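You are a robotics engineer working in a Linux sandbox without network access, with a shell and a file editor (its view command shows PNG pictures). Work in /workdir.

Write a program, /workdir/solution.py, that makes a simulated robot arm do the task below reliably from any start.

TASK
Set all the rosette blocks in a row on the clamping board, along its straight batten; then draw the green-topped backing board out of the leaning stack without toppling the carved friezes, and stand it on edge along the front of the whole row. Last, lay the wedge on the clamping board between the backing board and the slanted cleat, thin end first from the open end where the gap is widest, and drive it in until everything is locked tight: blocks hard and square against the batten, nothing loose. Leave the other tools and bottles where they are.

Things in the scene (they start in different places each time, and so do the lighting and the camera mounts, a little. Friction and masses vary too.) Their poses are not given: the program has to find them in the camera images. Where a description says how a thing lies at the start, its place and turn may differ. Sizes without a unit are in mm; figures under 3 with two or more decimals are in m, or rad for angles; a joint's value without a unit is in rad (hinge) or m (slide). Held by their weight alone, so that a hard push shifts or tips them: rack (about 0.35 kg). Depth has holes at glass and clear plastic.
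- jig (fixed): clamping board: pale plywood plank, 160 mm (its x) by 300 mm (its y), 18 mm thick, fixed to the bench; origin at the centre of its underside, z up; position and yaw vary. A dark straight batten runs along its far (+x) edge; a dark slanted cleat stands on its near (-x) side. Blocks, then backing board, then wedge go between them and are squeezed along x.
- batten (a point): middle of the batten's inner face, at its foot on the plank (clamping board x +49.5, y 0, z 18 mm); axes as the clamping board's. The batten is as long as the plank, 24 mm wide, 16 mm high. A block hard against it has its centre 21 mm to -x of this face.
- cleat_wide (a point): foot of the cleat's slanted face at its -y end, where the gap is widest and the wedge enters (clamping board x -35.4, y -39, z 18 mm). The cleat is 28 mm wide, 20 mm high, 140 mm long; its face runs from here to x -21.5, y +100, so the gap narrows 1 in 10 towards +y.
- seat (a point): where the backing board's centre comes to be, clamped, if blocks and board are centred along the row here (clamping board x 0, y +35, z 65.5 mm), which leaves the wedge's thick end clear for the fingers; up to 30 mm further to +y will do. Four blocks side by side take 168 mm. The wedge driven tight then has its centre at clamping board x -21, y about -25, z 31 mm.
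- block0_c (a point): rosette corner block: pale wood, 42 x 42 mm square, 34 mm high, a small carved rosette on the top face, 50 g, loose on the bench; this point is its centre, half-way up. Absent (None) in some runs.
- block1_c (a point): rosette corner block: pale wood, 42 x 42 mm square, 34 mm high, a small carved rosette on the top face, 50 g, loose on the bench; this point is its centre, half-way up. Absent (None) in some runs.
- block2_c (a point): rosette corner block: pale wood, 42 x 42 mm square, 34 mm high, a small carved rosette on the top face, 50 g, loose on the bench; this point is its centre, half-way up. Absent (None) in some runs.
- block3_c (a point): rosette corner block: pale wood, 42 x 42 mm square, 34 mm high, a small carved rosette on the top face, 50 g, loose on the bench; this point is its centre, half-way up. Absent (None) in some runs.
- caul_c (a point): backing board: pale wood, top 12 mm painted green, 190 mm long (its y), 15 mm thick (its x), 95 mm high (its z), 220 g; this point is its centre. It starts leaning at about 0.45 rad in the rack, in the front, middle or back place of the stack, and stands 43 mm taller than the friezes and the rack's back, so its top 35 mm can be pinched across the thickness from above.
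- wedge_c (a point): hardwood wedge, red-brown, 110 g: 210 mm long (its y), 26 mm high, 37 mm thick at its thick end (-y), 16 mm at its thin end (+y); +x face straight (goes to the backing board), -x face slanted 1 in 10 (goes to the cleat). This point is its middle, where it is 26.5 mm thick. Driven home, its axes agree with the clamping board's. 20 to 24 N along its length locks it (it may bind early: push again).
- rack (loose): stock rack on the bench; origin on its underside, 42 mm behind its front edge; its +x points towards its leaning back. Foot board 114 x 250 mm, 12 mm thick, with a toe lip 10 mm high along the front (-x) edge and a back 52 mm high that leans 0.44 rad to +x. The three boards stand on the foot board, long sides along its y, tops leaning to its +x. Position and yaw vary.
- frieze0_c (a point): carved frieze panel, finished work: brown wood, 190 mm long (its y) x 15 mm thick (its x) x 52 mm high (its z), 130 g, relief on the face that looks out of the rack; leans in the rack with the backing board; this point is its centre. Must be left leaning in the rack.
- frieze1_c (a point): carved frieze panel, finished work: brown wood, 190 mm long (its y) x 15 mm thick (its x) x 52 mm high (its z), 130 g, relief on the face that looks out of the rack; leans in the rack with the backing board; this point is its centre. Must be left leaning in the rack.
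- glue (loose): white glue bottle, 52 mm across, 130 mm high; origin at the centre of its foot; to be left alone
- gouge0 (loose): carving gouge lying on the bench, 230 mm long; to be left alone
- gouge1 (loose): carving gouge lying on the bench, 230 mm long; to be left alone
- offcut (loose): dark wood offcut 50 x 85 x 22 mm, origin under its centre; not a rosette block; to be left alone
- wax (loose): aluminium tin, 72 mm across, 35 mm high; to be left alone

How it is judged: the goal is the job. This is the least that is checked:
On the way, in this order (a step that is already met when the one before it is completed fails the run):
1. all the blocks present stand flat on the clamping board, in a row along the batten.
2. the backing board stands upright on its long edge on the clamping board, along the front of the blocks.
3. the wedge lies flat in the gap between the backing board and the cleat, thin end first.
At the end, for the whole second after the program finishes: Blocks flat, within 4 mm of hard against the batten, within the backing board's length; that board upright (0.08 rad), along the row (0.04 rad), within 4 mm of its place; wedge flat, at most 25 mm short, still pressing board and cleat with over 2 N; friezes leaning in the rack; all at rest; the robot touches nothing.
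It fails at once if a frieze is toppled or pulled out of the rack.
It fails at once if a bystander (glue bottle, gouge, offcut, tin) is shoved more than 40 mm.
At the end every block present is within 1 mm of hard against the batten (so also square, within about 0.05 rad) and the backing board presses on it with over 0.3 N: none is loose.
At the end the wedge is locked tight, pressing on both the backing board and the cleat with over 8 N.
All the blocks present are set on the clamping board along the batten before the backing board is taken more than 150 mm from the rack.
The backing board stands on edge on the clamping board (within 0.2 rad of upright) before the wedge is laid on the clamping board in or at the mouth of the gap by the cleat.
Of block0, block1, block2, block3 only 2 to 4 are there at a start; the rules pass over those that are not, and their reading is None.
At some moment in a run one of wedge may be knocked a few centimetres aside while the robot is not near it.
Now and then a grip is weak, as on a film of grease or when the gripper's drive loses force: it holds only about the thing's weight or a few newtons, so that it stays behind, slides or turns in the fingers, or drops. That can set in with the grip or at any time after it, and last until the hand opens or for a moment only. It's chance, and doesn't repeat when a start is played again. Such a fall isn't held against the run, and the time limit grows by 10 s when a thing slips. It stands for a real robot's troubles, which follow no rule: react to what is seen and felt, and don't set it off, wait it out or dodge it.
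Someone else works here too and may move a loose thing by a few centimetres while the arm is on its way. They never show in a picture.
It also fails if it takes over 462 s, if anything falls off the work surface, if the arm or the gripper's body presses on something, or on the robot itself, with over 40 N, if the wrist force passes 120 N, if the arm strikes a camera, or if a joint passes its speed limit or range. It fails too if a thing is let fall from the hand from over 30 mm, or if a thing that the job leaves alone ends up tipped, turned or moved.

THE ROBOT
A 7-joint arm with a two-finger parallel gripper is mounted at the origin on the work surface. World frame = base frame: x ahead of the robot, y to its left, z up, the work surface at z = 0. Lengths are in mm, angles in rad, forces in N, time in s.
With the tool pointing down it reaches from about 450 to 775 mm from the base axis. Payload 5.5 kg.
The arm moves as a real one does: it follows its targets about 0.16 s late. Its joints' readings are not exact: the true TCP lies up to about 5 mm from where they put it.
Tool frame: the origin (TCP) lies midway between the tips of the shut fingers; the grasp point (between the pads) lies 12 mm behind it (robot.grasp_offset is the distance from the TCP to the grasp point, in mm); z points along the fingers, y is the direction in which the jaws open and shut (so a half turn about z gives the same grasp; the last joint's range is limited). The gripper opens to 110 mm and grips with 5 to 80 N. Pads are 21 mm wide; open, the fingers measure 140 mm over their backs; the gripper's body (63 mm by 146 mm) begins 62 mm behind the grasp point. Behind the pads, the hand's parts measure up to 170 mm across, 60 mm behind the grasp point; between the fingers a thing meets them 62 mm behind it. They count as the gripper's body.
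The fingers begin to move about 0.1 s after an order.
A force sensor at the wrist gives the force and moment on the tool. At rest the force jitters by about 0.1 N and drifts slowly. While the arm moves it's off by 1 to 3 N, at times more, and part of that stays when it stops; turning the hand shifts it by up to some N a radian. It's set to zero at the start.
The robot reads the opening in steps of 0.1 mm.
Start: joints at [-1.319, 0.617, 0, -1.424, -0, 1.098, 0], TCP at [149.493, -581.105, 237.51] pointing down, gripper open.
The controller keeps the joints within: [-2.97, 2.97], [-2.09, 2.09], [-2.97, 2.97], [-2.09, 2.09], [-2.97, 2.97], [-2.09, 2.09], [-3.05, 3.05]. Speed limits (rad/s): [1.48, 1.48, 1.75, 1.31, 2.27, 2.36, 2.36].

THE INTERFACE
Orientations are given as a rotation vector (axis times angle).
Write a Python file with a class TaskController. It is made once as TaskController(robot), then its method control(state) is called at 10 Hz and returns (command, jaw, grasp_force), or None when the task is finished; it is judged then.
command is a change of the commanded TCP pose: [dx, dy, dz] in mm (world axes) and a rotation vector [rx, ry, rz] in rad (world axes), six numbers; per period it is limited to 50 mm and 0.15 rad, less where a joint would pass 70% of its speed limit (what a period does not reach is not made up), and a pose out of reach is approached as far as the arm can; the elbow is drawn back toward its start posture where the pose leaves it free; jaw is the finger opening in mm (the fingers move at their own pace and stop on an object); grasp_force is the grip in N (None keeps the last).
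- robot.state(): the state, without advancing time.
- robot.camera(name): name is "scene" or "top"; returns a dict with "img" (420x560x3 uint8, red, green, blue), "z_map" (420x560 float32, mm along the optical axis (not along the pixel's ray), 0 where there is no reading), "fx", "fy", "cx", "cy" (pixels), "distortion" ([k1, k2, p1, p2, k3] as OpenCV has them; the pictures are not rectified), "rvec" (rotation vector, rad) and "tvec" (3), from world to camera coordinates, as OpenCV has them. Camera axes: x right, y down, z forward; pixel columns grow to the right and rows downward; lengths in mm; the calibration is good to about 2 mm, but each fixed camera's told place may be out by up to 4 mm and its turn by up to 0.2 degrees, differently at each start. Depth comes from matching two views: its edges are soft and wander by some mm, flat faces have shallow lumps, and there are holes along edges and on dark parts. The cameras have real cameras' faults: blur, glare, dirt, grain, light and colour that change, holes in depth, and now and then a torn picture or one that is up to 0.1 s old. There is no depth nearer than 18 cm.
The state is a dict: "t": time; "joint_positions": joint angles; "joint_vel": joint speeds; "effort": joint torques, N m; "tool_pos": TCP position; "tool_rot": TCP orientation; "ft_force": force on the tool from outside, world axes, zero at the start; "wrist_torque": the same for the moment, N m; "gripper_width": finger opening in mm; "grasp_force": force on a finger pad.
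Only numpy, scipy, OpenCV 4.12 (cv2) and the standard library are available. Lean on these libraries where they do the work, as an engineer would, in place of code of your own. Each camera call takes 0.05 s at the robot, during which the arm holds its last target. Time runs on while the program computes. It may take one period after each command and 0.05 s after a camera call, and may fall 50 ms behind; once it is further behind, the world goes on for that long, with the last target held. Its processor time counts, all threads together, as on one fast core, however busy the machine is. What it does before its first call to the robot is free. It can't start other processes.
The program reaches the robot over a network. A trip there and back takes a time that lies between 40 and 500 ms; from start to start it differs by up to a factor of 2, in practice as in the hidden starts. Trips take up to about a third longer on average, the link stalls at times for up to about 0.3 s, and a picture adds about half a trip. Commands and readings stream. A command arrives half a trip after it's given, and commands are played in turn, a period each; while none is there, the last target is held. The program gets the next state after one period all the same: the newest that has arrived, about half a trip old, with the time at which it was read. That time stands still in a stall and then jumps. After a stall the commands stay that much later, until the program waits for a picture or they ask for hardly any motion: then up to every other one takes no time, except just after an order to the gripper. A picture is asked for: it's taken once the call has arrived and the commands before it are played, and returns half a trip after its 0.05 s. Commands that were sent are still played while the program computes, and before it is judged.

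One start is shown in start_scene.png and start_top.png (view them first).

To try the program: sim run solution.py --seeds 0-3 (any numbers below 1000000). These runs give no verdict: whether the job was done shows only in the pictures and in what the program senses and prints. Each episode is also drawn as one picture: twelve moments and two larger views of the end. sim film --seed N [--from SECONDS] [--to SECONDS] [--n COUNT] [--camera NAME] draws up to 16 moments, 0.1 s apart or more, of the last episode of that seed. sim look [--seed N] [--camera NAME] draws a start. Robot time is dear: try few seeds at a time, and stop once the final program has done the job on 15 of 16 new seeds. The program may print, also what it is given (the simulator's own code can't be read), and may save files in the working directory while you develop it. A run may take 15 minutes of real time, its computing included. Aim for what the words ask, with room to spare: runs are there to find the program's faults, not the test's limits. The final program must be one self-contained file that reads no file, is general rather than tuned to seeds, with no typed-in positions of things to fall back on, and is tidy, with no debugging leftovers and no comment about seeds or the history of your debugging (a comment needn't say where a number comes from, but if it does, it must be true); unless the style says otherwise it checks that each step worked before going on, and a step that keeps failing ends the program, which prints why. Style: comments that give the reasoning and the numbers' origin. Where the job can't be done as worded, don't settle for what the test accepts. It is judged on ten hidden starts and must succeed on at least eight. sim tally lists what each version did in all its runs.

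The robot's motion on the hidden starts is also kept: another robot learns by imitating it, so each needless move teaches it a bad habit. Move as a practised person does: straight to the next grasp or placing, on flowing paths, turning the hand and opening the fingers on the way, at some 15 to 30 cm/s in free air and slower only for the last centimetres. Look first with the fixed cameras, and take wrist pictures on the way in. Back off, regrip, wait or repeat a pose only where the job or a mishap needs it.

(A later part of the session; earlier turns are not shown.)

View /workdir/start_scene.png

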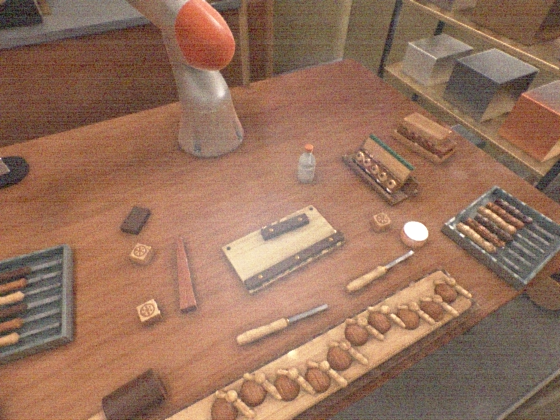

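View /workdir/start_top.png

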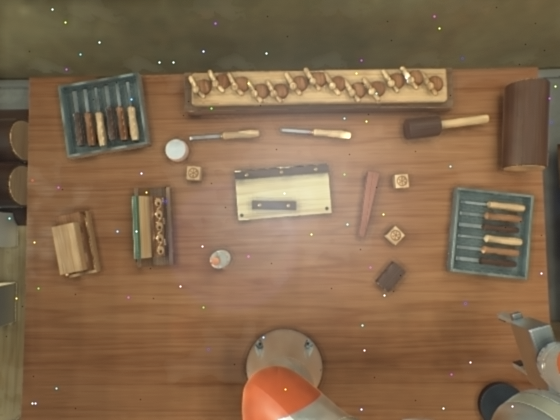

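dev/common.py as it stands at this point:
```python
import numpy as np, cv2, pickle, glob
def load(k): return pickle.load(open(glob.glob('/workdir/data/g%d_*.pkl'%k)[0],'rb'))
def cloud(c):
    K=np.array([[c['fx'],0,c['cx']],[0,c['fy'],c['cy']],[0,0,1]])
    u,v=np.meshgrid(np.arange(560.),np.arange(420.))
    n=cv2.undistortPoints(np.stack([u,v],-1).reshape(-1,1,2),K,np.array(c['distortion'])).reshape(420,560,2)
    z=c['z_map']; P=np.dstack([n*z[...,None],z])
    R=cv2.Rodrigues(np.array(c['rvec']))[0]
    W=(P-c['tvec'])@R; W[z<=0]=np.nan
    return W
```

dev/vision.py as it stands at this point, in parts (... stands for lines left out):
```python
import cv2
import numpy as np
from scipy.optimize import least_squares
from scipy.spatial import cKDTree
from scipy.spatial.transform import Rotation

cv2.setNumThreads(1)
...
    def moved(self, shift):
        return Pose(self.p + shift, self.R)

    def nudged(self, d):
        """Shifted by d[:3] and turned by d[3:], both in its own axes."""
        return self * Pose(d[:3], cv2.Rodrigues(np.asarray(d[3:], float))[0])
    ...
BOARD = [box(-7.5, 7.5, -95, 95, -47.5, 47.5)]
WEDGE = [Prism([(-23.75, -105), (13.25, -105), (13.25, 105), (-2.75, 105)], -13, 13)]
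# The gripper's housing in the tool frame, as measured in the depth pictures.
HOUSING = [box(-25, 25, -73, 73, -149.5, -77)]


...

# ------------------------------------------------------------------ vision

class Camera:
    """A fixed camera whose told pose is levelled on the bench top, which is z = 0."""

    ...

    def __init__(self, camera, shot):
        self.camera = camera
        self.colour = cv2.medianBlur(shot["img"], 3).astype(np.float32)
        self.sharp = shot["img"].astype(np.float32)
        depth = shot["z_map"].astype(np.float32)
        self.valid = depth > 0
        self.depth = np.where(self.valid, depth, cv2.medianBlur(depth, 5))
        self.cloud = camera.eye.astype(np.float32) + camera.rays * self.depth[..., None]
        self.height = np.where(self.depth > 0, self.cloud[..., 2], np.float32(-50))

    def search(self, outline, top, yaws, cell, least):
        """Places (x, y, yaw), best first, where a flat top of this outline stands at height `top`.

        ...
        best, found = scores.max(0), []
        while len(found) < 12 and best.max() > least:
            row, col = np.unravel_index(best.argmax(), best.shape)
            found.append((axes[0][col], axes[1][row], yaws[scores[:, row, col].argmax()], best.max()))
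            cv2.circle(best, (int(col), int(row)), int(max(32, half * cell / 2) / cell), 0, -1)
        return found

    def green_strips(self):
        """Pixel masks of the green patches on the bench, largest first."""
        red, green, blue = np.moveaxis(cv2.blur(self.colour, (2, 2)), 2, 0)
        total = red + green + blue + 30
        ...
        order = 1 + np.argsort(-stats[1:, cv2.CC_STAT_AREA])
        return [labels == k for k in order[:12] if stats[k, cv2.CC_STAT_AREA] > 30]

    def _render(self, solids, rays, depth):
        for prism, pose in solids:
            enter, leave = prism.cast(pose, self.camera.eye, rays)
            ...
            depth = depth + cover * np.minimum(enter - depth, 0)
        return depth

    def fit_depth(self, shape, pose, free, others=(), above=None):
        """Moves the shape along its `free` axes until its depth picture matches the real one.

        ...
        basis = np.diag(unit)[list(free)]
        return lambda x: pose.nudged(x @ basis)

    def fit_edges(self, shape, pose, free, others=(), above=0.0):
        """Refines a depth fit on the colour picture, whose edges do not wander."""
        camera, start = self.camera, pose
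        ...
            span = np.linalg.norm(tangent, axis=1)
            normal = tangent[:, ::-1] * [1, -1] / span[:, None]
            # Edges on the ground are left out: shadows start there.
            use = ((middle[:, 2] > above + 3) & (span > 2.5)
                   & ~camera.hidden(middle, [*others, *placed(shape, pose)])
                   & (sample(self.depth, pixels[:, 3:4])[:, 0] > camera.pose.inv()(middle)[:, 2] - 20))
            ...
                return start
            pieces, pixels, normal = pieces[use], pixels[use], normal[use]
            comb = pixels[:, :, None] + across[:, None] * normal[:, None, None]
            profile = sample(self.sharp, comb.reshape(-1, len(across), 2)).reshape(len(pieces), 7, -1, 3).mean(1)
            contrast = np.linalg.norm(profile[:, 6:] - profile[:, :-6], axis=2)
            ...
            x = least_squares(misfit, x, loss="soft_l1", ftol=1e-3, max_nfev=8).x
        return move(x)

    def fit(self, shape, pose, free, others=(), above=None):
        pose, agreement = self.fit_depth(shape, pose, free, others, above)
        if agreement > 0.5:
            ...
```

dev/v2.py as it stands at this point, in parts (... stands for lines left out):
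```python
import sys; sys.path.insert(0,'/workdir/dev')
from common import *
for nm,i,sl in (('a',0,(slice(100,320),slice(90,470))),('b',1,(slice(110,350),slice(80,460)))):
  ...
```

```bash
cd /workdir; python3 - <<'E'
s=open('dev/vision.py').read()
a=s.index('    def green_strips('); b=s.index('    def _render')
s=s[:a]+'''    def cover(self, solids, grow):
        """The pixels that the solids cover, grown by some pixels."""
        mask = np.zeros(self.depth.shape, np.uint8)
        for prism, pose in solids:
            pixels = np.clip(self.camera.project(pose(prism.corners)), -2000, 2000)
            cv2.fillConvexPoly(mask, cv2.convexHull(np.rint(pixels).astype(np.int32)), 1)
        return cv2.dilate(mask, np.ones((2 * grow + 1,) * 2, np.uint8)) > 0

    def tint(self, points):
        """Mean colour at the points."""
        return sample(self.colour, self.camera.project(np.asarray(points))[None])[0].mean(0)

'''+s[b:]
s=s.replace("scores[:, row, col].argmax()], best.max()))","scores[:, row, col].argmax()]))")
s=s.replace("self.colour = cv2.medianBlur(shot[\"img\"], 3).astype(np.float32)\n        self.sharp = shot","self.colour = shot").replace("self.sharp","self.colour")
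s=s.replace("""np.float32(-50))
""","""np.float32(-50))
        self.step = cv2.morphologyEx(self.depth, cv2.MORPH_GRADIENT, np.ones((3, 3), np.uint8))
""")
a=s.index('    def fit_depth('); b=s.index('    def fit_edges')
s=s[:a]+'''    def fit_depth(self, shape, pose, free, others=(), axes=None, skip=None):
        """Moves the shape until its depth picture matches the real one.

        `free` picks from three shifts and three turns along `axes` (the shape's own
        if None), `others` are known solids about it, `skip` masks pixels to leave out.
        Returns the pose and the share of the shape's pixels that agree with it.
        """
        pixels = self.camera.project(pose(np.vstack([prism.corners for prism in shape])))
        lo = np.clip(pixels.min(0) - 7, 0, None).astype(int)
        hi = np.clip(pixels.max(0) + 8, 0, self.depth.shape[::-1]).astype(int)
        if (hi - lo).min() < 8:
            return pose, 0.0
        window = np.s_[lo[1]:hi[1], lo[0]:hi[0]]
        rays, seen = np.ascontiguousarray(self.camera.rays[window]), self.depth[window]
        valid = self.valid[window] if skip is None else self.valid[window] & ~skip[window]
        ground = self._render(others, rays, -np.float32(self.camera.eye[2]) / rays[..., 2])

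        def picture(at):
            return cv2.GaussianBlur(self._render(placed(shape, at), rays, ground), (0, 0), self.DEPTH_BLUR)

        def body(at):
            return self._render(placed(shape, at), rays, ground) < ground - 6

        use = valid & (cv2.dilate(body(pose).astype(np.uint8), np.ones((9, 9), np.uint8)) > 0)
        if use.sum() < 40:
            return pose, 0.0
        # Depth is good to about 2 mm on flat faces and much worse across steps.
        noise = 2.0 + 0.12 * self.step[window]
        move = self._mover(shape, pose, free, axes)

        def misfit(x):
            return ((picture(move(x)) - seen) / noise)[use].astype(float)

        def slopes(x):
            here = misfit(x)
            return np.array([misfit(x + 0.7 * e) - here for e in np.eye(len(x))]).T / 0.7

        pose = move(least_squares(misfit, np.zeros(len(free)), slopes, loss="cauchy", f_scale=1.5,
                                  x_scale=5.0, ftol=2e-3, max_nfev=12).x)
        inside = body(pose) & valid
        agree = np.abs(picture(pose) - seen) < 2.5 * noise
        return pose, float(agree[inside].mean()) if inside.sum() > 30 else 0.0

    @staticmethod
    def _mover(shape, pose, free, axes=None):
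        """Maps fit parameters to poses; a unit of turn moves the farthest corner about 1 mm."""
        axes = pose.R if axes is None else axes
        corners = np.vstack([prism.corners for prism in shape]) @ pose.R.T @ axes
        arms = [np.linalg.norm(np.delete(corners, k, 1), axis=1).max() for k in range(3)]
        basis = np.diag(np.r_[1, 1, 1, 1 / np.array(arms)])[list(free)]

        def move(x):
            shift, turn = (x @ basis).reshape(2, 3) @ axes.T
            return Pose(pose.p + shift, cv2.Rodrigues(turn)[0] @ pose.R)
        return move

'''+s[b:]
s=s.replace("others=(), above=0.0):","others=()):").replace("middle[:, 2] > above + 3","middle[:, 2] > 3")
a=s.index('    def fit(self')
s=s[:a]+'''    def fit_flat(self, shape, pose, others=(), skip=None):
        """Fits a thing that rests on a level surface: by depth, then by its edges."""
        pose, agreement = self.fit_depth(shape, pose, FLAT, others, skip=skip)
        if agreement > 0.75:
            pose = self.fit_edges(shape, pose, FLAT, others)
        return pose, agreement
'''
a=s.index('    def nudged'); b=s.index('    @property')
s=s[:a]+s[b:]
s=s.replace("-149.5, -77)]","-148.5, -76)]").replace("from scipy.spatial import cKDTree\n","")
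s=s.replace("class Camera:","FLAT = (0, 1, 5)  # the free axes of a thing on a level surface: x, y and yaw\n\n\nclass Camera:")
s='''"""Clamp a row of rosette blocks on the clamping board with the backing board and the wedge.

The arm is stiff (some 45 N/mm downwards, 13 N/mm sideways) and a force is felt
almost a second after the command that caused it, so it cannot feel its way at any
useful speed. Things are therefore placed by sight. Known shapes are fitted to the
scene camera's pictures (the arm blocks the top camera's view), and the gripper's
housing is fitted in the same picture, which cancels the errors of the camera's mount
and of the joints. Things are set down with a light grip, so that a small error in
height lets them slide in the pads. Only the wedge is driven by feel, slowly.

Units are mm, rad, N and s. All poses are in the camera's idea of the world;
class Arm converts them to the robot's.
"""
'''+s
open('dev/p1.py','w').write(s)
E
cat > dev/p2.py <<'E'


# ------------------------------------------------------------------ motion

PERIOD = 0.1
FAST, NEAR, SLOW = 280.0, 110.0, 30.0  # mm/s: in free air, close to things, into contact
SPEED_UP, BRAKE = 700.0, 500.0         # mm/s^2
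TURN_LENGTH = 230.0                    # a radian of turn counts as this much path
# The arm's links, which agree with the joint angles and the TCP given for the start.
SHOULDER, UPPER_ARM, FOREARM, WRIST_TO_TCP = 360.0, 420.0, 400.0, 284.0


class Mishap(Exception):
    """A step did not work; the job looks again and carries on from what it finds."""


def coordinates(pose):
    """A tool pose as x, y, z, yaw and two tilts from pointing down.

    Joint 7 is at its middle when the tool's x points at the base, so the yaw is taken
    within half a turn of that: a blend of two such yaws stays in the joint's range.
    """
    yaw, about_y, about_x = Rotation.from_matrix(pose.R).as_euler("ZYX")
    middle = np.arctan2(pose.p[1], pose.p[0]) + np.pi
    return np.r_[pose.p, middle + wrap(yaw - middle), about_y, wrap(about_x - np.pi)]


def tool_pose(w):
    return Pose(w[:3], rot(w[3], w[4], np.pi + w[5]))


def posture(w):
    """Joints 1, 2, 4 and 7, roughly, and the shoulder-to-wrist distance, for rows of coordinates."""
    along = Rotation.from_euler("ZYX", w[:, 3:] + [0, 0, np.pi]).apply(UP)
    wrist = w[:, :3] - WRIST_TO_TCP * along - SHOULDER * UP
    span = np.linalg.norm(wrist, axis=1)
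    q1 = np.arctan2(wrist[:, 1], wrist[:, 0])
    q4 = np.arccos(np.clip((span ** 2 - UPPER_ARM ** 2 - FOREARM ** 2) / (2 * UPPER_ARM * FOREARM), -1, 1))
    q2 = np.arccos(wrist[:, 2] / span) - np.arcsin(FOREARM * np.sin(q4) / span)
    return np.c_[q1, q2, q4, q1 + np.pi - w[:, 3]], span


def reachable(*poses):
    """Joint 4 lets the wrist be 412 to 820 mm from the shoulder; joint 7 ends at 3.05."""
    joints, span = posture(np.array([coordinates(pose) for pose in poses]))
    return bool(np.all((span > 428) & (span < 795) & (np.abs(joints[:, 3]) < 2.7)))


def timed_path(corners, speeds, blends):
    """Coordinates, one row per period, along a polyline whose corners are rounded."""
    scale = np.r_[1, 1, 1, [TURN_LENGTH] * 3]
    corners = np.array(corners) * scale
    points, limits = [corners[0]], [speeds[0]]

    def add(curve, length, speed_in, speed_out):
        for u in np.linspace(0, 1, int(length) + 3)[1:]:
            if np.linalg.norm(curve(u) - points[-1]) > 1e-3:
                points.append(curve(u))
                limits.append(speed_in if u <= 0.5 else speed_out)

    for i, speed in enumerate(speeds):
        corner, start = corners[i + 1], points[-1]
        after = corners[min(i + 2, len(speeds))]
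        # A corner is rounded over at most half of each leg that meets in it.
        enter, leave = (corner + (end - corner) * min(0.5, blends[i] / (np.linalg.norm(end - corner) + 1e-9))
                        for end in (corners[i], after))
        add(lambda u: start + u * (enter - start), np.linalg.norm(enter - start), speed, speed)
        add(lambda u: (1 - u) ** 2 * enter + 2 * u * (1 - u) * corner + u * u * leave,
            np.linalg.norm(leave - enter), speed, speeds[min(i + 1, len(speeds) - 1)])
    if len(points) < 3:
        return corners[-1:] / scale
    points, speed = np.array(points), np.array(limits, float)
    steps = np.diff(points, axis=0)
    length = np.linalg.norm(steps, axis=1)
    bend = np.linalg.norm(np.diff(steps / length[:, None], axis=0), axis=1) / ((length[1:] + length[:-1]) / 2)
    speed[1:-1] = np.minimum(speed[1:-1], np.sqrt(1.3 * SPEED_UP / (bend + 1e-9)))
    # The controller drops motion past 70 % of a joint's speed limit, so plan for 55 %.
    rates = np.abs(np.diff(posture(points / scale)[0], axis=0)) / length[:, None]
    speed[1:] = np.minimum(speed[1:], (0.55 * np.array([1.48, 1.48, 1.31, 2.36]) / (rates + 1e-9)).min(1))
    speed[0] = speed[-1] = 0
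    for i in range(len(length)):
        speed[i + 1] = min(speed[i + 1], np.sqrt(speed[i] ** 2 + 2 * SPEED_UP * length[i]))
    for i in reversed(range(len(length))):
        speed[i] = min(speed[i], np.sqrt(speed[i + 1] ** 2 + 2 * BRAKE * length[i]))
    times = np.r_[0, np.cumsum(2 * length / (speed[1:] + speed[:-1]))]
    ticks = np.linspace(0, times[-1], int(times[-1] / PERIOD) + 2)[1:]
    return np.array([np.interp(ticks, times, column) for column in points.T]).T / scale


class Arm:
    """Keeps the commanded pose. Its motions are generators that yield once per period."""

    BUMP = 45.0  # N: more than a lightly gripped thing passes on as it is set down

    def __init__(self, state):
        self.state = state
        self.target = coordinates(self.measured())
        self.jaw, self.grip = state["gripper_width"], 15.0
        self.sightings = []  # (where the joints put the TCP, how far from there it was seen)

    def measured(self):
        return Pose(self.state["tool_pos"], Rotation.from_rotvec(self.state["tool_rot"]).as_matrix())

    def offset(self, p):
        """Camera position minus robot position near p; it varies slowly over the bench."""
        if not self.sightings:
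            return np.zeros(3)
        places, offsets = np.moveaxis(np.array(self.sightings), 1, 0)
        weights = 1 / (60.0 ** 2 + ((places - p) ** 2).sum(1)) ** 2
        return weights @ offsets / weights.sum()

    @property
    def pose(self):
        return tool_pose(self.target).moved(self.offset(self.target[:3]))

    @property
    def force(self):
        return np.array(self.state["ft_force"])

    def hold(self, periods):
        for _ in range(periods):
            yield

    def move(self, *legs, width=None):
        """Follows legs of (pose, speed, blend radius).

        Raises Mishap on a bump, or if the fingers close well past the load's `width`.
        """
        corners = [self.target] + [coordinates(leg[0].moved(-self.offset(leg[0].p))) for leg in legs]
        path = timed_path(corners, [leg[1] for leg in legs], [leg[2] for leg in legs])
        free = self.force
        for i, point in enumerate(path):
            if np.linalg.norm(self.force - free) > self.BUMP:
                yield from self._retrace(np.vstack([corners[0], path[:i]]))
                raise Mishap("the hand ran into something")
            if width is not None and self.state["gripper_width"] < width - 8:
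                for ahead in (0.7, 1.1, 1.25):  # brake along the path
                    self.target = np.array([np.interp(i - 1 + ahead, np.arange(len(path)), c) for c in path.T])
                    yield
                raise Mishap("the load slipped out of the fingers")
            self.target = point
            yield

    def _retrace(self, path):
        """Backs out along the path to some 10 mm before where the arm was stopped."""
        apart = np.linalg.norm(path[:, :3] - self.state["tool_pos"], axis=1)
        clear = np.flatnonzero(apart[:apart.argmin() + 1] > 10)
        for point in timed_path([self.target, path[clear[-1] if len(clear) else 0]], [NEAR], [0]):
            self.target = point
            yield

    def close(self, width, force):
        """Shuts the fingers on a thing of this width."""
        travel = self.jaw - width
        self.jaw, self.grip = 0.0, force
        yield from self.hold(3 + int(travel / 8))

    def release(self, opening):
        self.jaw = opening
        yield from self.hold(3)


# ----------------------------------------------------------- what is where

LEAN = 0.46        # of the board in the rack
BOARD_TOP = 100.5  # the middle of its top face there: the 12 mm foot, 95 cos + 7.5 sin of the lean
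BLOCK_X = BATTEN_X - 21
AGREES = 0.86      # true fits agree in over 0.9 of their pixels, false ones in under 0.8

WRIST = [Prism([(r * np.cos(a), r * np.sin(a)) for a in np.arange(8) * np.pi / 4], z0, z1)
         for r, z0, z1 in ((50, -185, -150), (72, -225, -185), (95, -370, -225))]


def hand(opening):
    return fingers(opening) + HOUSING + WRIST


def outline_points(solids):
    """Points every few mm along the solids' edges."""
    points = [pose(np.linspace(prism.corners[a], prism.corners[b],
                               int(np.linalg.norm(prism.corners[a] - prism.corners[b]) / 5) + 2))
              for prism, pose in solids for a, b, _, _ in prism.edges]
    return np.vstack(points) if points else np.zeros((0, 3))


class Bench:
    """The poses of the things, kept up to date from pictures. None means not found."""

    def __init__(self, view):
        self.view, self.arm_mask = view, np.zeros(view.depth.shape, bool)
        self.clutter = np.zeros_like(view.cloud)
        self.blocks, self.board, self.wedge, self.jig = [], None, None, None
        for x, y, yaw in view.search(JIG[0].outline, PLANK_TOP, np.arange(-1.5, 1.55, 0.15), 8, 0.3)[:3]:
            pose, _ = view.fit_depth(JIG, Pose((x, y, 0), rot(yaw)), FLAT)
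            pose, agreement = view.fit_flat(JIG, pose)
            if agreement > AGREES:
                self.jig = pose
                break

    def solids(self, without=None):
        things = [(JIG, self.jig), (BOARD, self.board), (WEDGE, self.wedge)] + [(BLOCK, b) for b in self.blocks]
        return [solid for shape, pose in things if pose is not None and pose is not without
                for solid in placed(shape, pose)]

    def local(self, pose):
        return self.jig.inv() * pose

    def seated(self, block):
        """Whether a block stands on the plank, along the batten and near the middle of the row."""
        at = self.local(block)
        return (at.R[2, 2] > 0.99 and abs(at.p[2] - PLANK_TOP - 17) < 4 and abs(at.p[0] - BLOCK_X) < 4.5
                and abs(wrap(at.yaw, np.pi / 2)) < 0.13 and -50 < at.p[1] < 125)

    def row(self):
        return sorted(self.local(b).p[1] for b in self.blocks if self.seated(b))

    def loose(self):
        return [b for b in self.blocks if not self.seated(b)]

    def board_stands(self):
        if self.board is None:
            return False
        at = self.local(self.board)
        return at.R[2, 2] > 0.99 and -7 < at.p[0] < 4 and abs(wrap(at.yaw, np.pi)) < 0.07

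    def in_sight(self, shape, pose):
        return self.arm_mask[self.view.cover(placed(shape, pose), 0)].mean() < 0.3

    def see(self, view, arm_solids):
        """Takes in a new picture; whatever stands higher than the glue bottle is the arm."""
        self.view = view
        tall = cv2.morphologyEx((view.height > 145).astype(np.uint8), cv2.MORPH_OPEN, np.ones((3, 3), np.uint8))
        self.arm_mask = view.cover(arm_solids, 2) | (cv2.dilate(tall, np.ones((7, 7), np.uint8)) > 0)

    def note_clutter(self):
        """Remembers the surfaces that belong to none of the known things."""
        view = self.view
        firm = view.valid & (view.step < 25) & ~view.cover(self.solids(), 3)
        self.clutter = np.where(self.arm_mask[..., None], self.clutter, view.cloud * firm[..., None])

    def obstacles(self, without=None):
        points = self.clutter[self.clutter[..., 2] > 9]
        radius = np.linalg.norm(points[:, :2], axis=1)
        return np.vstack([points[(radius > 250) & (radius < 900)], outline_points(self.solids(without))])

    def refit(self, shape, pose):
        """The pose of a thing that lies where it did or close by, else None."""
        if not self.in_sight(shape, pose):
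            return pose
        if pose.R[2, 2] < 0.999:
            found, agreement = self.view.fit_depth(shape, pose, range(6), self.solids(pose), skip=self.arm_mask)
        else:
            found, agreement = self.view.fit_flat(shape, pose, self.solids(pose), self.arm_mask)
        return found if agreement > AGREES else None

    def update_blocks(self, count):
        """Refits the known blocks, and searches bench and plank while fewer than `count` are known."""
        self.blocks = [b for b in [self.refit(BLOCK, b) for b in self.blocks] if b is not None]
        for floor, least in ((0.0, 0.7), (PLANK_TOP, 0.45)):
            if len(self.blocks) >= count:
                break
            for x, y, yaw in self.view.search(BLOCK[0].outline, floor + 34, np.arange(6) * np.pi / 12, 4, least):
                guess = Pose((x, y, floor + 17), rot(yaw))
                on_plank = JIG[0].distance(self.jig.inv()([x, y, 9])) < 0
                if on_plank != (floor > 0) or any(np.linalg.norm(b.p - guess.p) < 30 for b in self.blocks):
                    continue
                pose, agreement = self.view.fit_flat(BLOCK, guess, self.solids(), self.arm_mask)
                if agreement > AGREES and len(self.blocks) < count and self.in_sight(BLOCK, pose):
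                    self.blocks.append(pose)

    def update_wedge(self):
        """Searches with the wedge's mean outline, then tries the thin end both ways."""
        known = self.wedge and self.refit(WEDGE, self.wedge)
        if known and np.linalg.norm(known.p - self.wedge.p) < 8:
            self.wedge = known
            return
        self.wedge = None
        strip = box(-13, 13, -105, 105, 0, 1).outline
        for floor in (0.0, PLANK_TOP):
            for x, y, yaw in self.view.search(strip, floor + 26, np.arange(24) * np.pi / 24, 5, 0.4)[:3]:
                fits = []
                for turn in (0, np.pi):
                    pose = Pose((x, y, floor + 13), rot(yaw + turn + 0.05))
                    for _ in range(2):
                        pose, agreement = self.view.fit_depth(WEDGE, pose, FLAT, self.solids(), skip=self.arm_mask)
                    fits.append((agreement, pose))
                agreement, pose = max(fits, key=lambda fit: fit[0])
                if agreement > 0.9:
                    self.wedge = self.view.fit_edges(WEDGE, pose, FLAT, self.solids())
                    return

    def _fit_leaning(self, pose):
        """Fits the part of the leaning board that stands clear of the friezes."""
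        stack = self.view.cover(placed([box(-45, 8, -125, 125, -60, 2)], pose), 1)
        return self.view.fit_depth(BOARD, pose, FLAT, axes=np.eye(3), skip=stack | self.arm_mask)

    def _green_topped(self, pose):
        """Paint against bare wood on the same face, which holds in any light."""
        side = np.sign(pose.inv()(self.view.camera.eye)[0]) * 7.5
        paint, wood = (self.view.tint(pose([(side, y, z) for y in range(-80, 81, 8)])) for z in (43, 22))
        return paint[1] / (paint[0] + 1) > 1.08 * wood[1] / (wood[0] + 1)

    def update_board(self):
        if self.board is not None and not self.in_sight(BOARD, self.board):
            return
        known, self.board = self.board, None
        if known is not None:
            if known.R[2, 2] > 0.99:
                pose, agreement = self.view.fit_depth(BOARD, known, FLAT, self.solids(), skip=self.arm_mask)
            else:
                pose, agreement = self._fit_leaning(known)
            if agreement > AGREES and np.linalg.norm(pose.p - known.p) < 8:
                self.board = pose
                return
        strip = box(-9, 9, -95, 95, 0, 1).outline
        for x, y, yaw in self.view.search(strip, BOARD_TOP - 2.5, np.arange(24) * np.pi / 24, 5, 0.45)[:3]:
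            fits = [self._fit_leaning(Pose((x, y, BOARD_TOP), rot(yaw + turn, LEAN)) * Pose((0, 0, -47.5)))
                    for turn in (0, np.pi)]
            pose, agreement = self._fit_leaning(max(fits, key=lambda fit: fit[1])[0])
            if agreement > AGREES and self._green_topped(pose):
                self.board = pose
                return
E
cat > dev/p3.py <<'E'


# ----------------------------------------------------------------- the job

SEAT_Y = 37.0       # the middle of the row; the wedge and the cleat bear on y = -39 to 80
PITCH = 44.5        # four blocks with 2.5 mm between them take 175.5 of the board's 190 mm
BLOCK_TIPS = 21.0   # fingertips above a block's foot: 5 mm over the batten, 13 mm on the block
BOARD_PINCH = 22.0  # of the 35 mm that stand clear of the friezes
WEDGE_TIPS = 6.0    # fingertips above the wedge's underside
WEDGE_HOME = -25.0  # y of its middle when tight
WEDGE_LAID = 60.0   # it is let go this far short of home, where the gap leaves 3 mm a side
LIGHT, FIRM = 12.0, 45.0  # grips
LOCK = 30.0         # the push on the wedge; 20 to 24 N locks it
TRIES = 4

DOWN = rot(0, 0, np.pi)


class Load:
    """A thing in the hand: its shape, its pose in the tool frame and the width gripped."""

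    def __init__(self, shape, in_tool, width):
        self.shape, self.in_tool, self.width = shape, in_tool, width


class Job:
    def __init__(self, robot, arm):
        self.robot, self.arm = robot, arm
        self.camera = self.bench = self.load = None
        self.block_count = 0
        self.wedge_laid = self.done = False

    def run(self):
        """Does whichever step is due, until the job is done or one step has failed too often."""
        if not self.survey():
            return
        failures = {}
        while not self.done:
            step = self.next_step()
            try:
                yield from step()
            except Mishap as mishap:
                name = step.__name__.replace("_", " ")
                failures[name] = failures.get(name, 0) + 1
                print(f"{self.arm.state['t']:.1f} s, {name}: {mishap}")
                if failures[name] >= TRIES:
                    print(f"Giving up: '{name}' failed {TRIES} times.")
                    return
                yield from self.recover()
        print("The row is clamped.")

    def next_step(self):
        bench = self.bench
        if self.load:
            return {id(BLOCK): self.set_block, id(BOARD): self.stand_board,
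                    id(WEDGE): self.lay_wedge}[id(self.load.shape)]
        if self.wedge_laid:
            return self.drive_wedge
        if not self.all_found():
            return self.look_for_things
        if bench.loose():
            return self.take_block
        return self.take_wedge if bench.board_stands() else self.draw_board

    # ---- looking

    def survey(self):
        """Finds everything before the arm moves."""
        for _ in range(TRIES):
            shot = self.robot.camera("scene")
            self.camera = Camera(shot)
            self.bench = bench = Bench(View(self.camera, shot))
            if bench.jig is not None:
                bench.see(bench.view, [])
                bench.update_wedge()
                bench.update_blocks(4)
                bench.update_board()
                bench.note_clutter()
                self.block_count = max(len(bench.blocks), 2)
                if self.all_found():
                    return True
        print("Giving up: the clamping board, two blocks, the backing board and the wedge were not all seen.")
        return False

    def holding(self, shape):
        return self.load is not None and self.load.shape is shape

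    def all_found(self):
        bench = self.bench
        return (len(bench.blocks) + self.holding(BLOCK) >= self.block_count
                and (bench.board is not None or self.holding(BOARD))
                and (bench.wedge is not None or self.holding(WEDGE) or self.wedge_laid))

    def look(self):
        """Takes a picture with the arm at rest, and updates the hand's offset and the things."""
        arm, bench = self.arm, self.bench
        yield from arm.hold(3)  # the arm trails its target by 0.16 s
        for _ in range(2):      # a second picture if the first is torn
            view = View(self.camera, self.robot.camera("scene"))
            arm.state = self.robot.state()
            told = arm.measured()
            tool, agreement = told.moved(arm.offset(told.p)), 0.0
            for _ in range(1 if arm.sightings else 2):
                tool, agreement = view.fit_depth(HOUSING, tool, (0, 1, 2), skip=view.cover(placed(WRIST, tool), 0))
            if agreement > 0.75 and np.linalg.norm(tool.p - told.p) < 18:
                arm.sightings.append((told.p, tool.p - told.p))
                break
        if np.linalg.norm(told.p - arm.target[:3]) > 4 and np.abs(arm.state["joint_vel"]).max() < 0.01:
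            arm.target = coordinates(told)  # the controller cut a command short
        tool = told.moved(arm.offset(told.p))
        in_hand = placed(self.load.shape, tool * self.load.in_tool) if self.load else []
        bench.see(view, placed(hand(arm.state["gripper_width"]), tool) + in_hand)
        if not self.holding(BOARD):
            bench.update_board()
        if not bench.board_stands() or bench.loose():
            bench.update_blocks(self.block_count - self.holding(BLOCK))
        if not self.holding(WEDGE) and not self.wedge_laid:
            bench.update_wedge()
        if self.all_found():
            bench.note_clutter()

    def look_for_things(self):
        """Draws the hand up and back, out of the camera's way, and looks."""
        here = coordinates(self.arm.pose)
        bearing = np.arctan2(here[1], here[0]) * 0.5
        away = tool_pose(np.r_[460 * np.cos(bearing), 460 * np.sin(bearing), 230, here[3] - bearing, 0, 0])
        yield from self.arm.move(*self.transit(away))
        yield from self.look()
        if not self.all_found():
            raise Mishap("a block, the backing board or the wedge cannot be found")

    def recover(self):
        """After a mishap: lets go of nothing that is held, and sees how things lie now."""
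        arm = self.arm
        yield from arm.hold(5)
        if self.load and abs(arm.state["gripper_width"] - self.load.width) > 8:
            self.load = None
        if not self.load:
            arm.jaw = max(arm.jaw, arm.state["gripper_width"] + 10, 40.0)
        yield from self.look()

    def check_load(self, free):
        """Looks at the load; returns its pose in the tool frame as fitted along the `free` tool axes."""
        yield from self.look()
        load, tool, bench = self.load, self.arm.pose, self.bench
        opening = self.arm.state["gripper_width"]
        if opening < load.width - 8:
            raise Mishap("the load slipped out of the fingers")
        skip = bench.view.cover(placed(hand(opening), tool), 2)
        for tilt in (0, 0.15, -0.15, 0.3, -0.3, 0.5, -0.5, 0.7, -0.7):
            pose = tool * Pose((0, 0, -10)) * Pose(R=rot(0, tilt)) * Pose((0, 0, 10)) * load.in_tool
            for _ in range(2):
                pose, agreement = bench.view.fit_depth(load.shape, pose, free, bench.solids(), tool.R, skip)
            if agreement > 0.8:
                return tool.inv() * pose
        raise Mishap("the load is not where it should be in the hand")

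    # ---- planning

    def transit(self, goal, start=None, blend=80.0):
        """Legs that rise, cross and come down on the goal, no higher than the things on the way need."""
        start = start or self.arm.pose
        ends = np.array([coordinates(start), coordinates(goal)])
        parts = fingers(max(self.arm.jaw, 42)) + HOUSING
        bodies = [prism.corners for prism in parts]
        if self.load:
            bodies.append(self.load.in_tool(self.load.shape[0].corners))
        obstacles = self.bench.obstacles()
        obstacles = obstacles[obstacles[:, 2] > 25]
        height = ends[:, 2].max()
        for w in np.linspace(*ends, 14):
            flat = (obstacles - np.r_[w[:2], 0]) @ rot(w[3])
            for corners in bodies:
                corners = corners @ rot(0, w[4], np.pi + w[5]).T
                under = np.all((flat[:, :2] > corners[:, :2].min(0) - 22) & (flat[:, :2] < corners[:, :2].max(0) + 22), 1)
                height = max(height, flat[under, 2].max(initial=25) + 16 - corners[:, 2].min())
        legs = [(Pose(np.r_[end.p[:2], height], end.R), FAST, blend) for end in (start, goal)]
        # A small rise is spread over the crossing.
        return [leg for leg, end in zip(legs, (start, goal)) if height - end.p[2] > 6] + [(goal, FAST, blend / 4)]

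    def viewpoint(self, grasp, opening, shape, pose, lift):
        """The pose nearest above the grasp from which the hand leaves the thing in the camera's sight."""
        top = shape[0].corners[:4] * [1, 1, 1] + np.sign(shape[0].corners[:4]) * [5, 5, 0]
        points = pose(np.vstack([np.linspace(top[i - 1], top[i], 5) for i in range(4)]))
        shifts = [np.zeros(3)] + [r * rot(a)[:, 0] for r in (20, 40, 60) for a in np.arange(8) * np.pi / 4]
        options = sorted(((shift, lift + more) for shift in shifts for more in (0, 20, 40, 70)),
                         key=lambda option: np.linalg.norm(option[0]) + option[1])
        best = (np.inf, grasp * Pose((0, 0, -lift)))
        for shift, height in options:
            hover = (grasp * Pose((0, 0, -height))).moved(shift)
            hidden = self.camera.hidden(points, placed(hand(opening), hover)).mean()
            if hidden < best[0] and reachable(hover):
                best = (hidden, hover)
                if hidden < 0.06:
                    break
        return best[1]

    def room(self, grasp, opening, obstacles):
        """The least distance between the obstacles and the hand on its way in to the grasp."""
        points = grasp.inv()(obstacles)
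        points = points[np.abs(points[:, :2]).max(1) < 130]
        room = 15.0
        for x, y0, y1, z in ((10.5, opening / 2, opening / 2 + 15, 3), (32, -85, 85, -66)):
            near = np.abs(points[points[:, 2] < z, :2])
            apart = np.maximum(near[:, 0] - x, np.maximum(y0 - near[:, 1], near[:, 1] - y1))
            # The third nearest point counts, so that a stray one does not.
            room = min(room, np.sort(np.r_[apart, 15, 15, 15])[2])
        return room

    def best_grasp(self, thing, options, places):
        """Picks from (tool pose in the thing's frame, width, cost) by room, then by least turning.

        `places` are poses at any of which the thing may be put down.
        Returns the tool's pose, the opening and the width.
        """
        obstacles = self.bench.obstacles(without=thing)
        obstacles = obstacles[np.linalg.norm(obstacles - thing.p, axis=1) < 260]
        yaw_now, ranked = self.arm.target[3], []
        for local, width, cost in options:
            grasp = thing * local
            ends = [place * local for place in places if reachable(place * local)]
            if not ends or not reachable(grasp, grasp * Pose((0, 0, -70))):
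                continue
            yaw = coordinates(grasp)[3]
            turning = abs(yaw - yaw_now) + min(abs(coordinates(end)[3] - yaw) for end in ends)
            for gap in (10, 7, 4):
                room = min(self.room(grasp, width + 2 * gap, obstacles), gap)
                ranked.append((cost + turning - 0.15 * room + max(4 - room, 0), grasp, width + 2 * gap, width))
        if not ranked:
            raise Mishap("it lies out of reach")
        return min(ranked, key=lambda option: option[0])[1:]

    def put_pose(self, places):
        """The tool pose that puts the load at one of the places with the least turn."""
        tools = [place * self.load.in_tool.inv() for place in places]
        return min(tools, key=lambda tool: 10 * (not reachable(tool)) + abs(coordinates(tool)[3] - self.arm.target[3]))

    def pick(self, shape, find, choose, lift, force):
        """Goes above a thing, looks at it once more in case it was moved, and grips it.

        `find` gives the thing's latest pose, or None if another step has become due;
        `choose` gives the grasp for a pose. Returns the pose gripped, or None.
        """
        arm = self.arm
        for _ in range(TRIES):
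            thing = find()
            grasp, arm.jaw, width = choose(thing)
            yield from arm.move(*self.transit(self.viewpoint(grasp, arm.jaw, shape, thing, lift)))
            yield from self.look()
            seen = find()
            if seen is None:
                return None
            grasp, arm.jaw, width = choose(seen)
            if seen is not thing and np.linalg.norm((arm.pose.inv() * grasp).p[:2]) < 110:
                break
        else:
            raise Mishap("it cannot be seen from above")
        depth = (arm.pose.inv() * grasp).p[2]
        yield from arm.move((grasp * Pose((0, 0, -max(0.75 * lift, depth - 30))), FAST, 25),
                            (grasp * Pose((0, 0, -12)), NEAR, 0), (grasp, 2 * SLOW, 0))
        yield from arm.close(width, force)
        self.load = Load(shape, grasp.inv() * seen, width)
        return seen

    # ---- the blocks

    def slot(self, side):
        """Where along the batten the next block goes, and from which side it comes in.

        The row grows outwards from its first block, at the end nearer to where
        each block lies, so no block is carried over the others.
        """
        bench = self.bench
        row, half = bench.row(), PITCH * (self.block_count - 1) / 2
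        if not row:
            beyond = sum(bench.local(b).p[1] > SEAT_Y for b in bench.blocks)
            return SEAT_Y + half - PITCH * beyond if side < 0 else SEAT_Y + half - PITCH * min(beyond, len(bench.blocks)), side
        holes = [((a + b) / 2 if b - a < 2.5 * PITCH else a + PITCH, 0) for a, b in zip(row, row[1:]) if b - a > 87]
        ends = [(row[0] - PITCH, -1), (row[-1] + PITCH, 1)]
        return min(holes + ends, key=lambda slot: max(abs(slot[0] - SEAT_Y) - half, 12) - slot[1] * side)

    def block_places(self, y):
        """Half a millimetre into the batten, which the light grip gives."""
        return [self.jig_pose(BLOCK_X + 0.5, y, PLANK_TOP + 17, k * np.pi / 2) for k in range(4)]

    def jig_pose(self, x, y, z, yaw=0.0):
        return self.bench.jig * Pose((x, y, z), rot(yaw))

    def take_block(self):
        bench = self.bench

        def choose(block):
            # The jaws must end up across the row, so each grasp has two of the four places.
            options = [(Pose((0, 0, BLOCK_TIPS - 17), rot(k * np.pi / 2) @ DOWN), 42.0, 0.0) for k in range(4)]
            return self.best_grasp(block, options, self.block_places(SEAT_Y))

        def effort(block):
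            # Hemmed-in blocks wait for their neighbours to go; those by the rack come last.
            grasp, opening, _ = choose(block)
            tight = self.room(grasp, opening, bench.obstacles(without=block)) < 4
            return np.linalg.norm(block.p - self.arm.pose.p) + 500 * tight + 1000 * (bench.local(block).p[1] > 150)

        aim = min(bench.loose(), key=effort).p

        def find():
            return min(bench.loose(), key=lambda b: np.linalg.norm(b.p - aim), default=None) if self.all_found() else None

        block = yield from self.pick(BLOCK, find, choose, 50, LIGHT)
        bench.blocks = [b for b in bench.blocks if b is not block]

    def set_block(self):
        arm, bench, load = self.arm, self.bench, self.load
        y, side = self.slot(np.sign(bench.local(arm.pose).p[1] - SEAT_Y))
        across = [place for place in self.block_places(y)
                  if abs(bench.local(place * load.in_tool.inv()).R[0, 1]) > 0.7]
        put = self.put_pose(across)

        def off(x, y, z):
            return put.moved(bench.jig.R @ [x, y, z])

        # It comes down clear of the batten and of its neighbour, then slides in to both.
        legs = self.transit(off(-5, 6 * side, 42))
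        if not any(np.linalg.norm(place - put.p) < 130 for place, _ in arm.sightings):
            yield from arm.move(*legs, width=load.width)
            yield from self.look()  # the hand's offset has not been measured here yet
            legs = []
        yield from arm.move(*legs, (off(-4, 5 * side, 14), NEAR, 4), (off(-3, 3 * side, 3), 2 * SLOW, 3),
                            (put, SLOW, 0), width=load.width)
        yield from arm.hold(1)
        yield from arm.release(54)
        bench.blocks.append(put * load.in_tool)
        self.load = None

    # ---- the backing board

    def board_places(self):
        row = self.bench.row()
        return [self.jig_pose(-0.5, (row[0] + row[-1]) / 2, PLANK_TOP + 47.5, turn) for turn in (0, np.pi)]

    def draw_board(self):
        arm, bench = self.arm, self.bench

        def choose(board):
            # The hand may lean along the board where that brings the wrist within reach.
            options = [(Pose((0, 0, 47.5 - BOARD_PINCH), rot(turn, lean) @ DOWN), 15.0, 8 * abs(lean))
                       for turn in (np.pi / 2, -np.pi / 2) for lean in np.arange(-4, 5) * 0.1]
            return self.best_grasp(board, options, self.board_places())

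        def find():
            return bench.board if self.all_found() and not bench.loose() else None

        if (yield from self.pick(BOARD, find, choose, 55, FIRM)):
            bench.board = None

    def stand_board(self):
        arm, bench, load = self.arm, self.bench, self.load
        put = self.put_pose(self.board_places())
        hover = put.moved(bench.jig.R @ [-6, 0, 52])
        board, legs, start = arm.pose * load.in_tool, [], arm.pose
        if board.R[2, 2] < 0.97:
            # Out of the stack along its own plane, so that the friezes just settle back.
            start = start.moved(66 * board.R[:, 2])
            legs = [(start, 0.8 * NEAR, 8)]
            # It is righted as it rises, which also brings the wrist back in.
            upright = Pose(board.p, rot(board.yaw)) * load.in_tool.inv()
            start = Pose(start.p + 25 * UP, upright.R)
            legs.append((start, FAST, 30))
        yield from arm.move(*legs, *self.transit(hover, start), width=load.width)
        seen = yield from self.check_load((0, 2, 4))
        moved = np.linalg.norm(seen(BOARD[0].corners) - load.in_tool(BOARD[0].corners), axis=1).max()
        if moved > 4:  # less is within the noise of this fit
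            load.in_tool = seen
        put = self.put_pose(self.board_places())

        def off(x, z):
            return put.moved(bench.jig.R @ [x, 0, z])

        # Down the middle of the 14 mm between blocks and cleat, then up to the blocks.
        arm.grip = LIGHT
        yield from arm.move((off(-6, 42), NEAR, 5), (off(-5, 14), NEAR, 4), (off(-3, 4), 2 * SLOW, 2),
                            (off(0, 1), SLOW, 1), (off(0, -0.5), SLOW / 2, 0), width=load.width)
        yield from arm.hold(2)
        yield from arm.release(36)
        bench.board, self.load = put * load.in_tool, None

    # ---- the wedge

    def wedge_place(self, short, lift=0.0):
        """The wedge some way short of home, in the middle of the room that the gap leaves it."""
        return self.jig_pose(-20.75 - 0.5 - 0.05 * short, WEDGE_HOME - short, PLANK_TOP + 13 + lift)

    def take_wedge(self):
        bench = self.bench

        def choose(wedge):
            # Held near its centre of mass (y = -14) it cannot droop. The jaws lie square to
            # its centre line, which runs at 1 in 20 to the straight face.
            options = [(Pose((0.05 * y, y, WEDGE_TIPS - 13 + 10 * abs(lean)), rot(turn - 0.05, lean) @ DOWN),
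                        27.5 - 0.1 * y, 8 * abs(lean) - y / 40)
                       for y in (-22, -40, -60, -80) for turn in (np.pi / 2, -np.pi / 2) for lean in (0, -0.2, 0.2)]
            return self.best_grasp(wedge, options, [self.wedge_place(WEDGE_LAID)])

        def find():
            return bench.wedge if self.all_found() and bench.board_stands() else None

        if (yield from self.pick(WEDGE, find, choose, 55, FIRM)):
            bench.wedge = None

    def lay_wedge(self):
        arm, load = self.arm, self.load

        def tool(short, lift):
            return self.wedge_place(short, lift) * load.in_tool.inv()

        # Its tapered sides let it swing a little in the flat pads, so it is looked at
        # before its tip goes behind the board.
        yield from arm.move(*self.transit(tool(165, 30)), width=load.width)
        load.in_tool = yield from self.check_load(range(6))
        arm.grip = 2 * LIGHT
        yield from arm.move((tool(150, 10), NEAR, 15), (tool(120, 4), NEAR, 10), (tool(WEDGE_LAID + 10, 2), 0.7 * NEAR, 3),
                            (tool(WEDGE_LAID, 0.5), SLOW, 0), width=load.width)
        yield from arm.hold(1)
        yield from arm.release(60)
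        self.load, self.wedge_laid = None, True

    def drive_wedge(self):
        """Slides the open fingers off the thick end, shuts them, and pushes on that end."""
        arm, bench = self.arm, self.bench
        ahead = bench.jig.R[:, 1]
        turn = np.pi / 2 if bench.local(arm.pose).R[1, 0] > 0 else -np.pi / 2

        def pusher(short, lift=0.0):
            """The fingers' sides against the middle of the thick end when the wedge is `short` of home."""
            return bench.jig * Pose((-26.5, WEDGE_HOME - short - 105 - 10.5, PLANK_TOP + WEDGE_TIPS + lift), rot(turn) @ DOWN)

        def short_now():
            told = arm.measured()
            return float((pusher(0).p - told.p - arm.offset(told.p)) @ ahead)

        yield from arm.move((pusher(WEDGE_LAID + 10).moved(-2.5 * bench.jig.R[:, 0]), 1.5 * NEAR, 0))
        arm.jaw, arm.grip = 0.0, FIRM
        yield from arm.hold(5)
        yield from arm.move((pusher(35), SLOW, 0))
        free = arm.force
        while (free - arm.force) @ ahead < 8:
            short = (pusher(0).p - arm.pose.p) @ ahead
            if short < -25:
                raise Mishap("the wedge met no resistance")
            arm.target = arm.target + np.r_[ahead * PERIOD * (7 if short > 6 else 2.5), 0, 0, 0]
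            yield
        for _ in range(20):
            yield from arm.hold(11)
            push = (free - arm.force) @ ahead
            print("push", push, short_now())
            if push > LOCK - 2:
                break
            arm.target = arm.target + np.r_[ahead * min((LOCK + 2 - push) / 8, 3), 0, 0, 0]
        yield from arm.move((arm.pose.moved(-14 * ahead), SLOW * 2, 7), (pusher(45, 90), FAST, 0))
        yield from self.look()
        self.done = True


class TaskController:
    def __init__(self, robot):
        self.robot = robot
        self.arm = self.steps = None

    def control(self, state):
        if self.arm is None:
            self.arm = Arm(state)
            self.steps = Job(self.robot, self.arm).run()
            self.sent = self.arm.target
        arm = self.arm
        arm.state = state
        try:
            next(self.steps)
        except StopIteration:
            return None
        before, after = tool_pose(arm.sent), tool_pose(arm.target)
        arm.sent = arm.target
        turn = Rotation.from_matrix(after.R @ before.R.T).as_rotvec()
        return np.r_[after.p - before.p, turn], arm.jaw, arm.grip
E
sed -i '/^            self.sent = self.arm.target/d; s/            arm.target = coordinates(told)  #/            arm.target = arm.sent = coordinates(told)  #/' dev/p3.py
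sed -i 's/        self.target = coordinates(self.measured())/        self.target = self.sent = coordinates(self.measured())/' dev/p2.py
cat > dev/tail.py <<'E'


import pickle, time, traceback, sys
np.set_printoptions(precision=2,suppress=True,linewidth=200)
_TC=TaskController; _LOG=[]; _PICS=[]; _J=[]
class _R:
    def __init__(s,r): s.r=r
    def state(s): return s.r.state()
    def camera(s,n):
        c=s.r.camera(n); _PICS.append((n,c,s.r.state())); return c
_look=Job.look
def _l(self):
    yield from _look(self)
    b=self.bench; f=lambda P: None if P is None else np.r_[b.local(P).p,b.local(P).yaw]
    print('%.1f look#%d'%(self.arm.state['t'],len(_PICS)-1),'n',len(self.arm.sightings),'off',self.arm.sightings[-1][1] if self.arm.sightings else None,'row',[np.array([*b.local(x).p[:2],wrap(b.local(x).yaw,np.pi/2)]) for x in b.blocks if b.seated(x)],'loose',len(b.loose()),'board',f(b.board) if b.board_stands() else b.board is not None,'wedge',b.wedge is not None)
Job.look=_l
_ns=Job.next_step
def _n(self):
    s=_ns(self); _J[:]=[self,s.__name__]; return s
Job.next_step=_n
_cl=Job.check_load
def _c(self,free):
    r=yield from _cl(self,free); d=self.load.in_tool.inv()*r
    print('   in hand',d.p,Rotation.from_matrix(d.R).as_rotvec()); return r
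Job.check_load=_c
class TaskController(_TC):
    def __init__(s,r): super().__init__(_R(r))
    def control(s,st):
        t0=time.process_time()
        try: out=super().control(st)
        except Exception: print(traceback.format_exc()); out=None
        _LOG.append((_J[1] if _J else '',dict(st),s.arm.target.copy(),s.arm.jaw,s.arm.grip,time.process_time()-t0))
        if out is None or len(_LOG)%300==0:
            j=_J[0].bench.jig if _J else Pose()
            fn='/workdir/exp/r_%d_%d.pkl'%(j.p[0],j.p[1])
            if out is None: pickle.dump((_LOG,_PICS,j.p,j.R),open(fn,'wb')); print(fn)
        return out
E
cat > dev/mk.sh <<'E'
cd /workdir; cat dev/p1.py dev/p2.py dev/p3.py > solution.py; cat solution.py dev/tail.py > dev/run.py
E
sh dev/mk.sh
cat > dev/t4.py <<'E'
import sys,time; sys.path[:0]=['/workdir','/workdir/dev']
from common import load
from solution import *
np.set_printoptions(precision=2,suppress=True,linewidth=200)
st={'t':0,'tool_pos':np.array([149.5,-581.1,237.5]),'tool_rot':np.array([1.92415,2.48178,-.0015]),'gripper_width':110,'ft_force':np.zeros(3),'joint_vel':np.zeros(7)}
class R:
    def camera(s,n): s.n+=1; return s.c
for k in range(12):
  for i in (1,3,5):
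    r=R(); r.n=0; r.c=load(k)[i][1]; j=Job(r,Arm(st)); t0=time.process_time(); ok=j.survey(); b=j.bench
    f=lambda P: None if P is None else np.r_[P.p[:2],P.yaw]
    print(k,ok,r.n,round(time.process_time()-t0,2),len(b.blocks),f(b.jig),f(b.board),f(b.wedge))
  t0=time.process_time(); g=j.take_block(); next(g); print('   plan',time.process_time()-t0)
E
python3 dev/t4.py
```

```text
0 True 1 0.89 2 [527.65 -57.08   0.18] [491.16 334.99   1.6 ] [ 495.57 -356.48    2.15]
0 True 1 0.84 2 [527.63 -57.06   0.18] [490.71 334.95   1.59] [ 495.56 -356.51    2.15]
0 True 1 0.77 2 [527.63 -57.18   0.18] [491.54 335.36   1.6 ] [ 495.62 -356.47    2.15]
   plan 0.1737567750000002
1 True 1 0.74 4 [556.44   3.27  -0.2 ] [478.32 429.44   1.6 ] [ 483.7  -263.58    1.61]
1 True 1 0.81 4 [556.42   3.25  -0.2 ] [477.13 429.91   1.6 ] [ 483.88 -263.36    1.61]
1 True 1 0.8 4 [556.53   3.15  -0.2 ] [478.   429.96   1.6 ] [ 483.41 -263.35    1.61]
   plan 0.27367663099999984
2 True 1 0.81 4 [590.53 101.17  -0.16] [387.25 394.69   1.55] [ 555.88 -234.51    2.53]
2 True 1 0.76 4 [590.62 101.11  -0.16] [386.19 394.75   1.55] [ 556.22 -234.19    2.53]
2 True 1 0.85 4 [590.58 101.13  -0.16] [386.83 394.35   1.56] [ 555.89 -234.52    2.53]
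   plan 0.2575401949999989
3 True 1 0.85 2 [612.73 -64.73  -0.08] [392.95 340.94   1.26] [ 513.4  -281.59    1.09]
3 True 1 0.81 2 [612.71 -64.76  -0.08] [392.37 341.32   1.25] [ 513.38 -281.59    1.09]
3 True 1 0.87 2 [612.69 -64.77  -0.08] [392.44 340.65   1.24] [ 513.35 -281.43    1.09]
   plan 0.19485339699999926
4 True 1 0.96 4 [510.53 101.86   0.04] [367.78 423.71   1.52] [ 362.46 -279.13    0.43]
4 True 1 0.89 4 [510.58 101.83   0.04] [367.06 424.17   1.52] [ 362.5  -279.25    0.43]
4 True 1 0.88 4 [510.58 101.84   0.04] [367.14 424.82   1.51] [ 362.43 -279.12    0.43]
   plan 0.28786166800000146
5 True 1 0.95 3 [500.83 120.93  -0.17] [422.42 499.58   1.54] [ 478.97 -211.09   -0.66]
5 True 1 0.92 3 [500.77 121.1   -0.17] [423.15 498.97   1.57] [ 478.94 -211.15   -0.66]
5 True 1 0.92 3 [500.85 120.92  -0.17] [421.82 500.01   1.57] [ 479.07 -211.07   -0.66]
   plan 0.25225230200000226
6 True 1 1.23 3 [555.75  62.89  -0.11] [449.49 415.19   1.64] [ 473.98 -254.5     1.73]
6 True 1 0.96 3 [555.78  62.97  -0.11] [448.67 415.22   1.63] [ 474.   -254.49    1.73]
6 True 1 0.97 3 [555.78  62.97  -0.11] [449.53 415.55   1.65] [ 474.02 -254.51    1.73]
   plan 0.21579714599999988
7 True 1 0.95 4 [530.37 -32.75  -0.05] [453.14 491.81   1.57] [ 381.04 -264.7     1.56]
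7 True 1 0.95 4 [530.43 -32.81  -0.05] [452.87 492.81   1.57] [ 380.85 -264.71    1.56]
7 True 1 0.92 4 [530.36 -32.76  -0.05] [452.81 492.23   1.58] [ 380.88 -264.64    1.56]
   plan 0.273716941
8 True 1 1.08 2 [517.69 -30.75   0.11] [430.17 329.47   1.85] [ 395.09 -345.81    3.09]
8 True 1 0.96 2 [517.75 -30.77   0.11] [427.7  328.98   1.84] [ 395.14 -345.76    3.09]
8 True 1 0.94 2 [517.74 -30.78   0.11] [427.66 329.67   1.84] [ 395.1  -345.8     3.09]
   plan 0.2654853480000021
9 True 1 1.01 2 [584.37 -18.43   0.12] [370.   435.66   1.47] [ 434.88 -240.89    0.15]
9 True 1 1.06 2 [584.37 -18.43   0.12] [370.67 436.68   1.45] [ 434.87 -240.91    0.15]
9 True 1 1.1 2 [584.35 -18.43   0.12] [369.65 436.69   1.45] [ 434.89 -240.92    0.15]
   plan 0.2034044210000019
10 True 1 1.05 3 [580.02   3.53  -0.14] [465.27 401.76   1.65] [ 516.8  -253.03    1.5 ]
10 True 1 1.19 3 [580.05   3.52  -0.14] [465.06 401.25   1.64] [ 516.8  -253.04    1.5 ]
10 True 1 1.11 3 [580.03   3.53  -0.14] [465.26 402.13   1.65] [ 516.85 -253.05    1.5 ]
   plan 0.3032727719999997
11 True 1 1.11 4 [524.66 113.41  -0.19] [401.51 436.57   1.1 ] [ 480.76 -182.76   -2.92]
11 True 1 1.1 4 [524.64 113.44  -0.19] [403.22 436.98   1.1 ] [ 480.75 -182.7    -2.92]
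11 True 1 1.05 4 [524.61 113.5   -0.19] [401.51 437.27   1.09] [ 480.72 -182.73   -2.92]
   plan 0.3131772289999972
```

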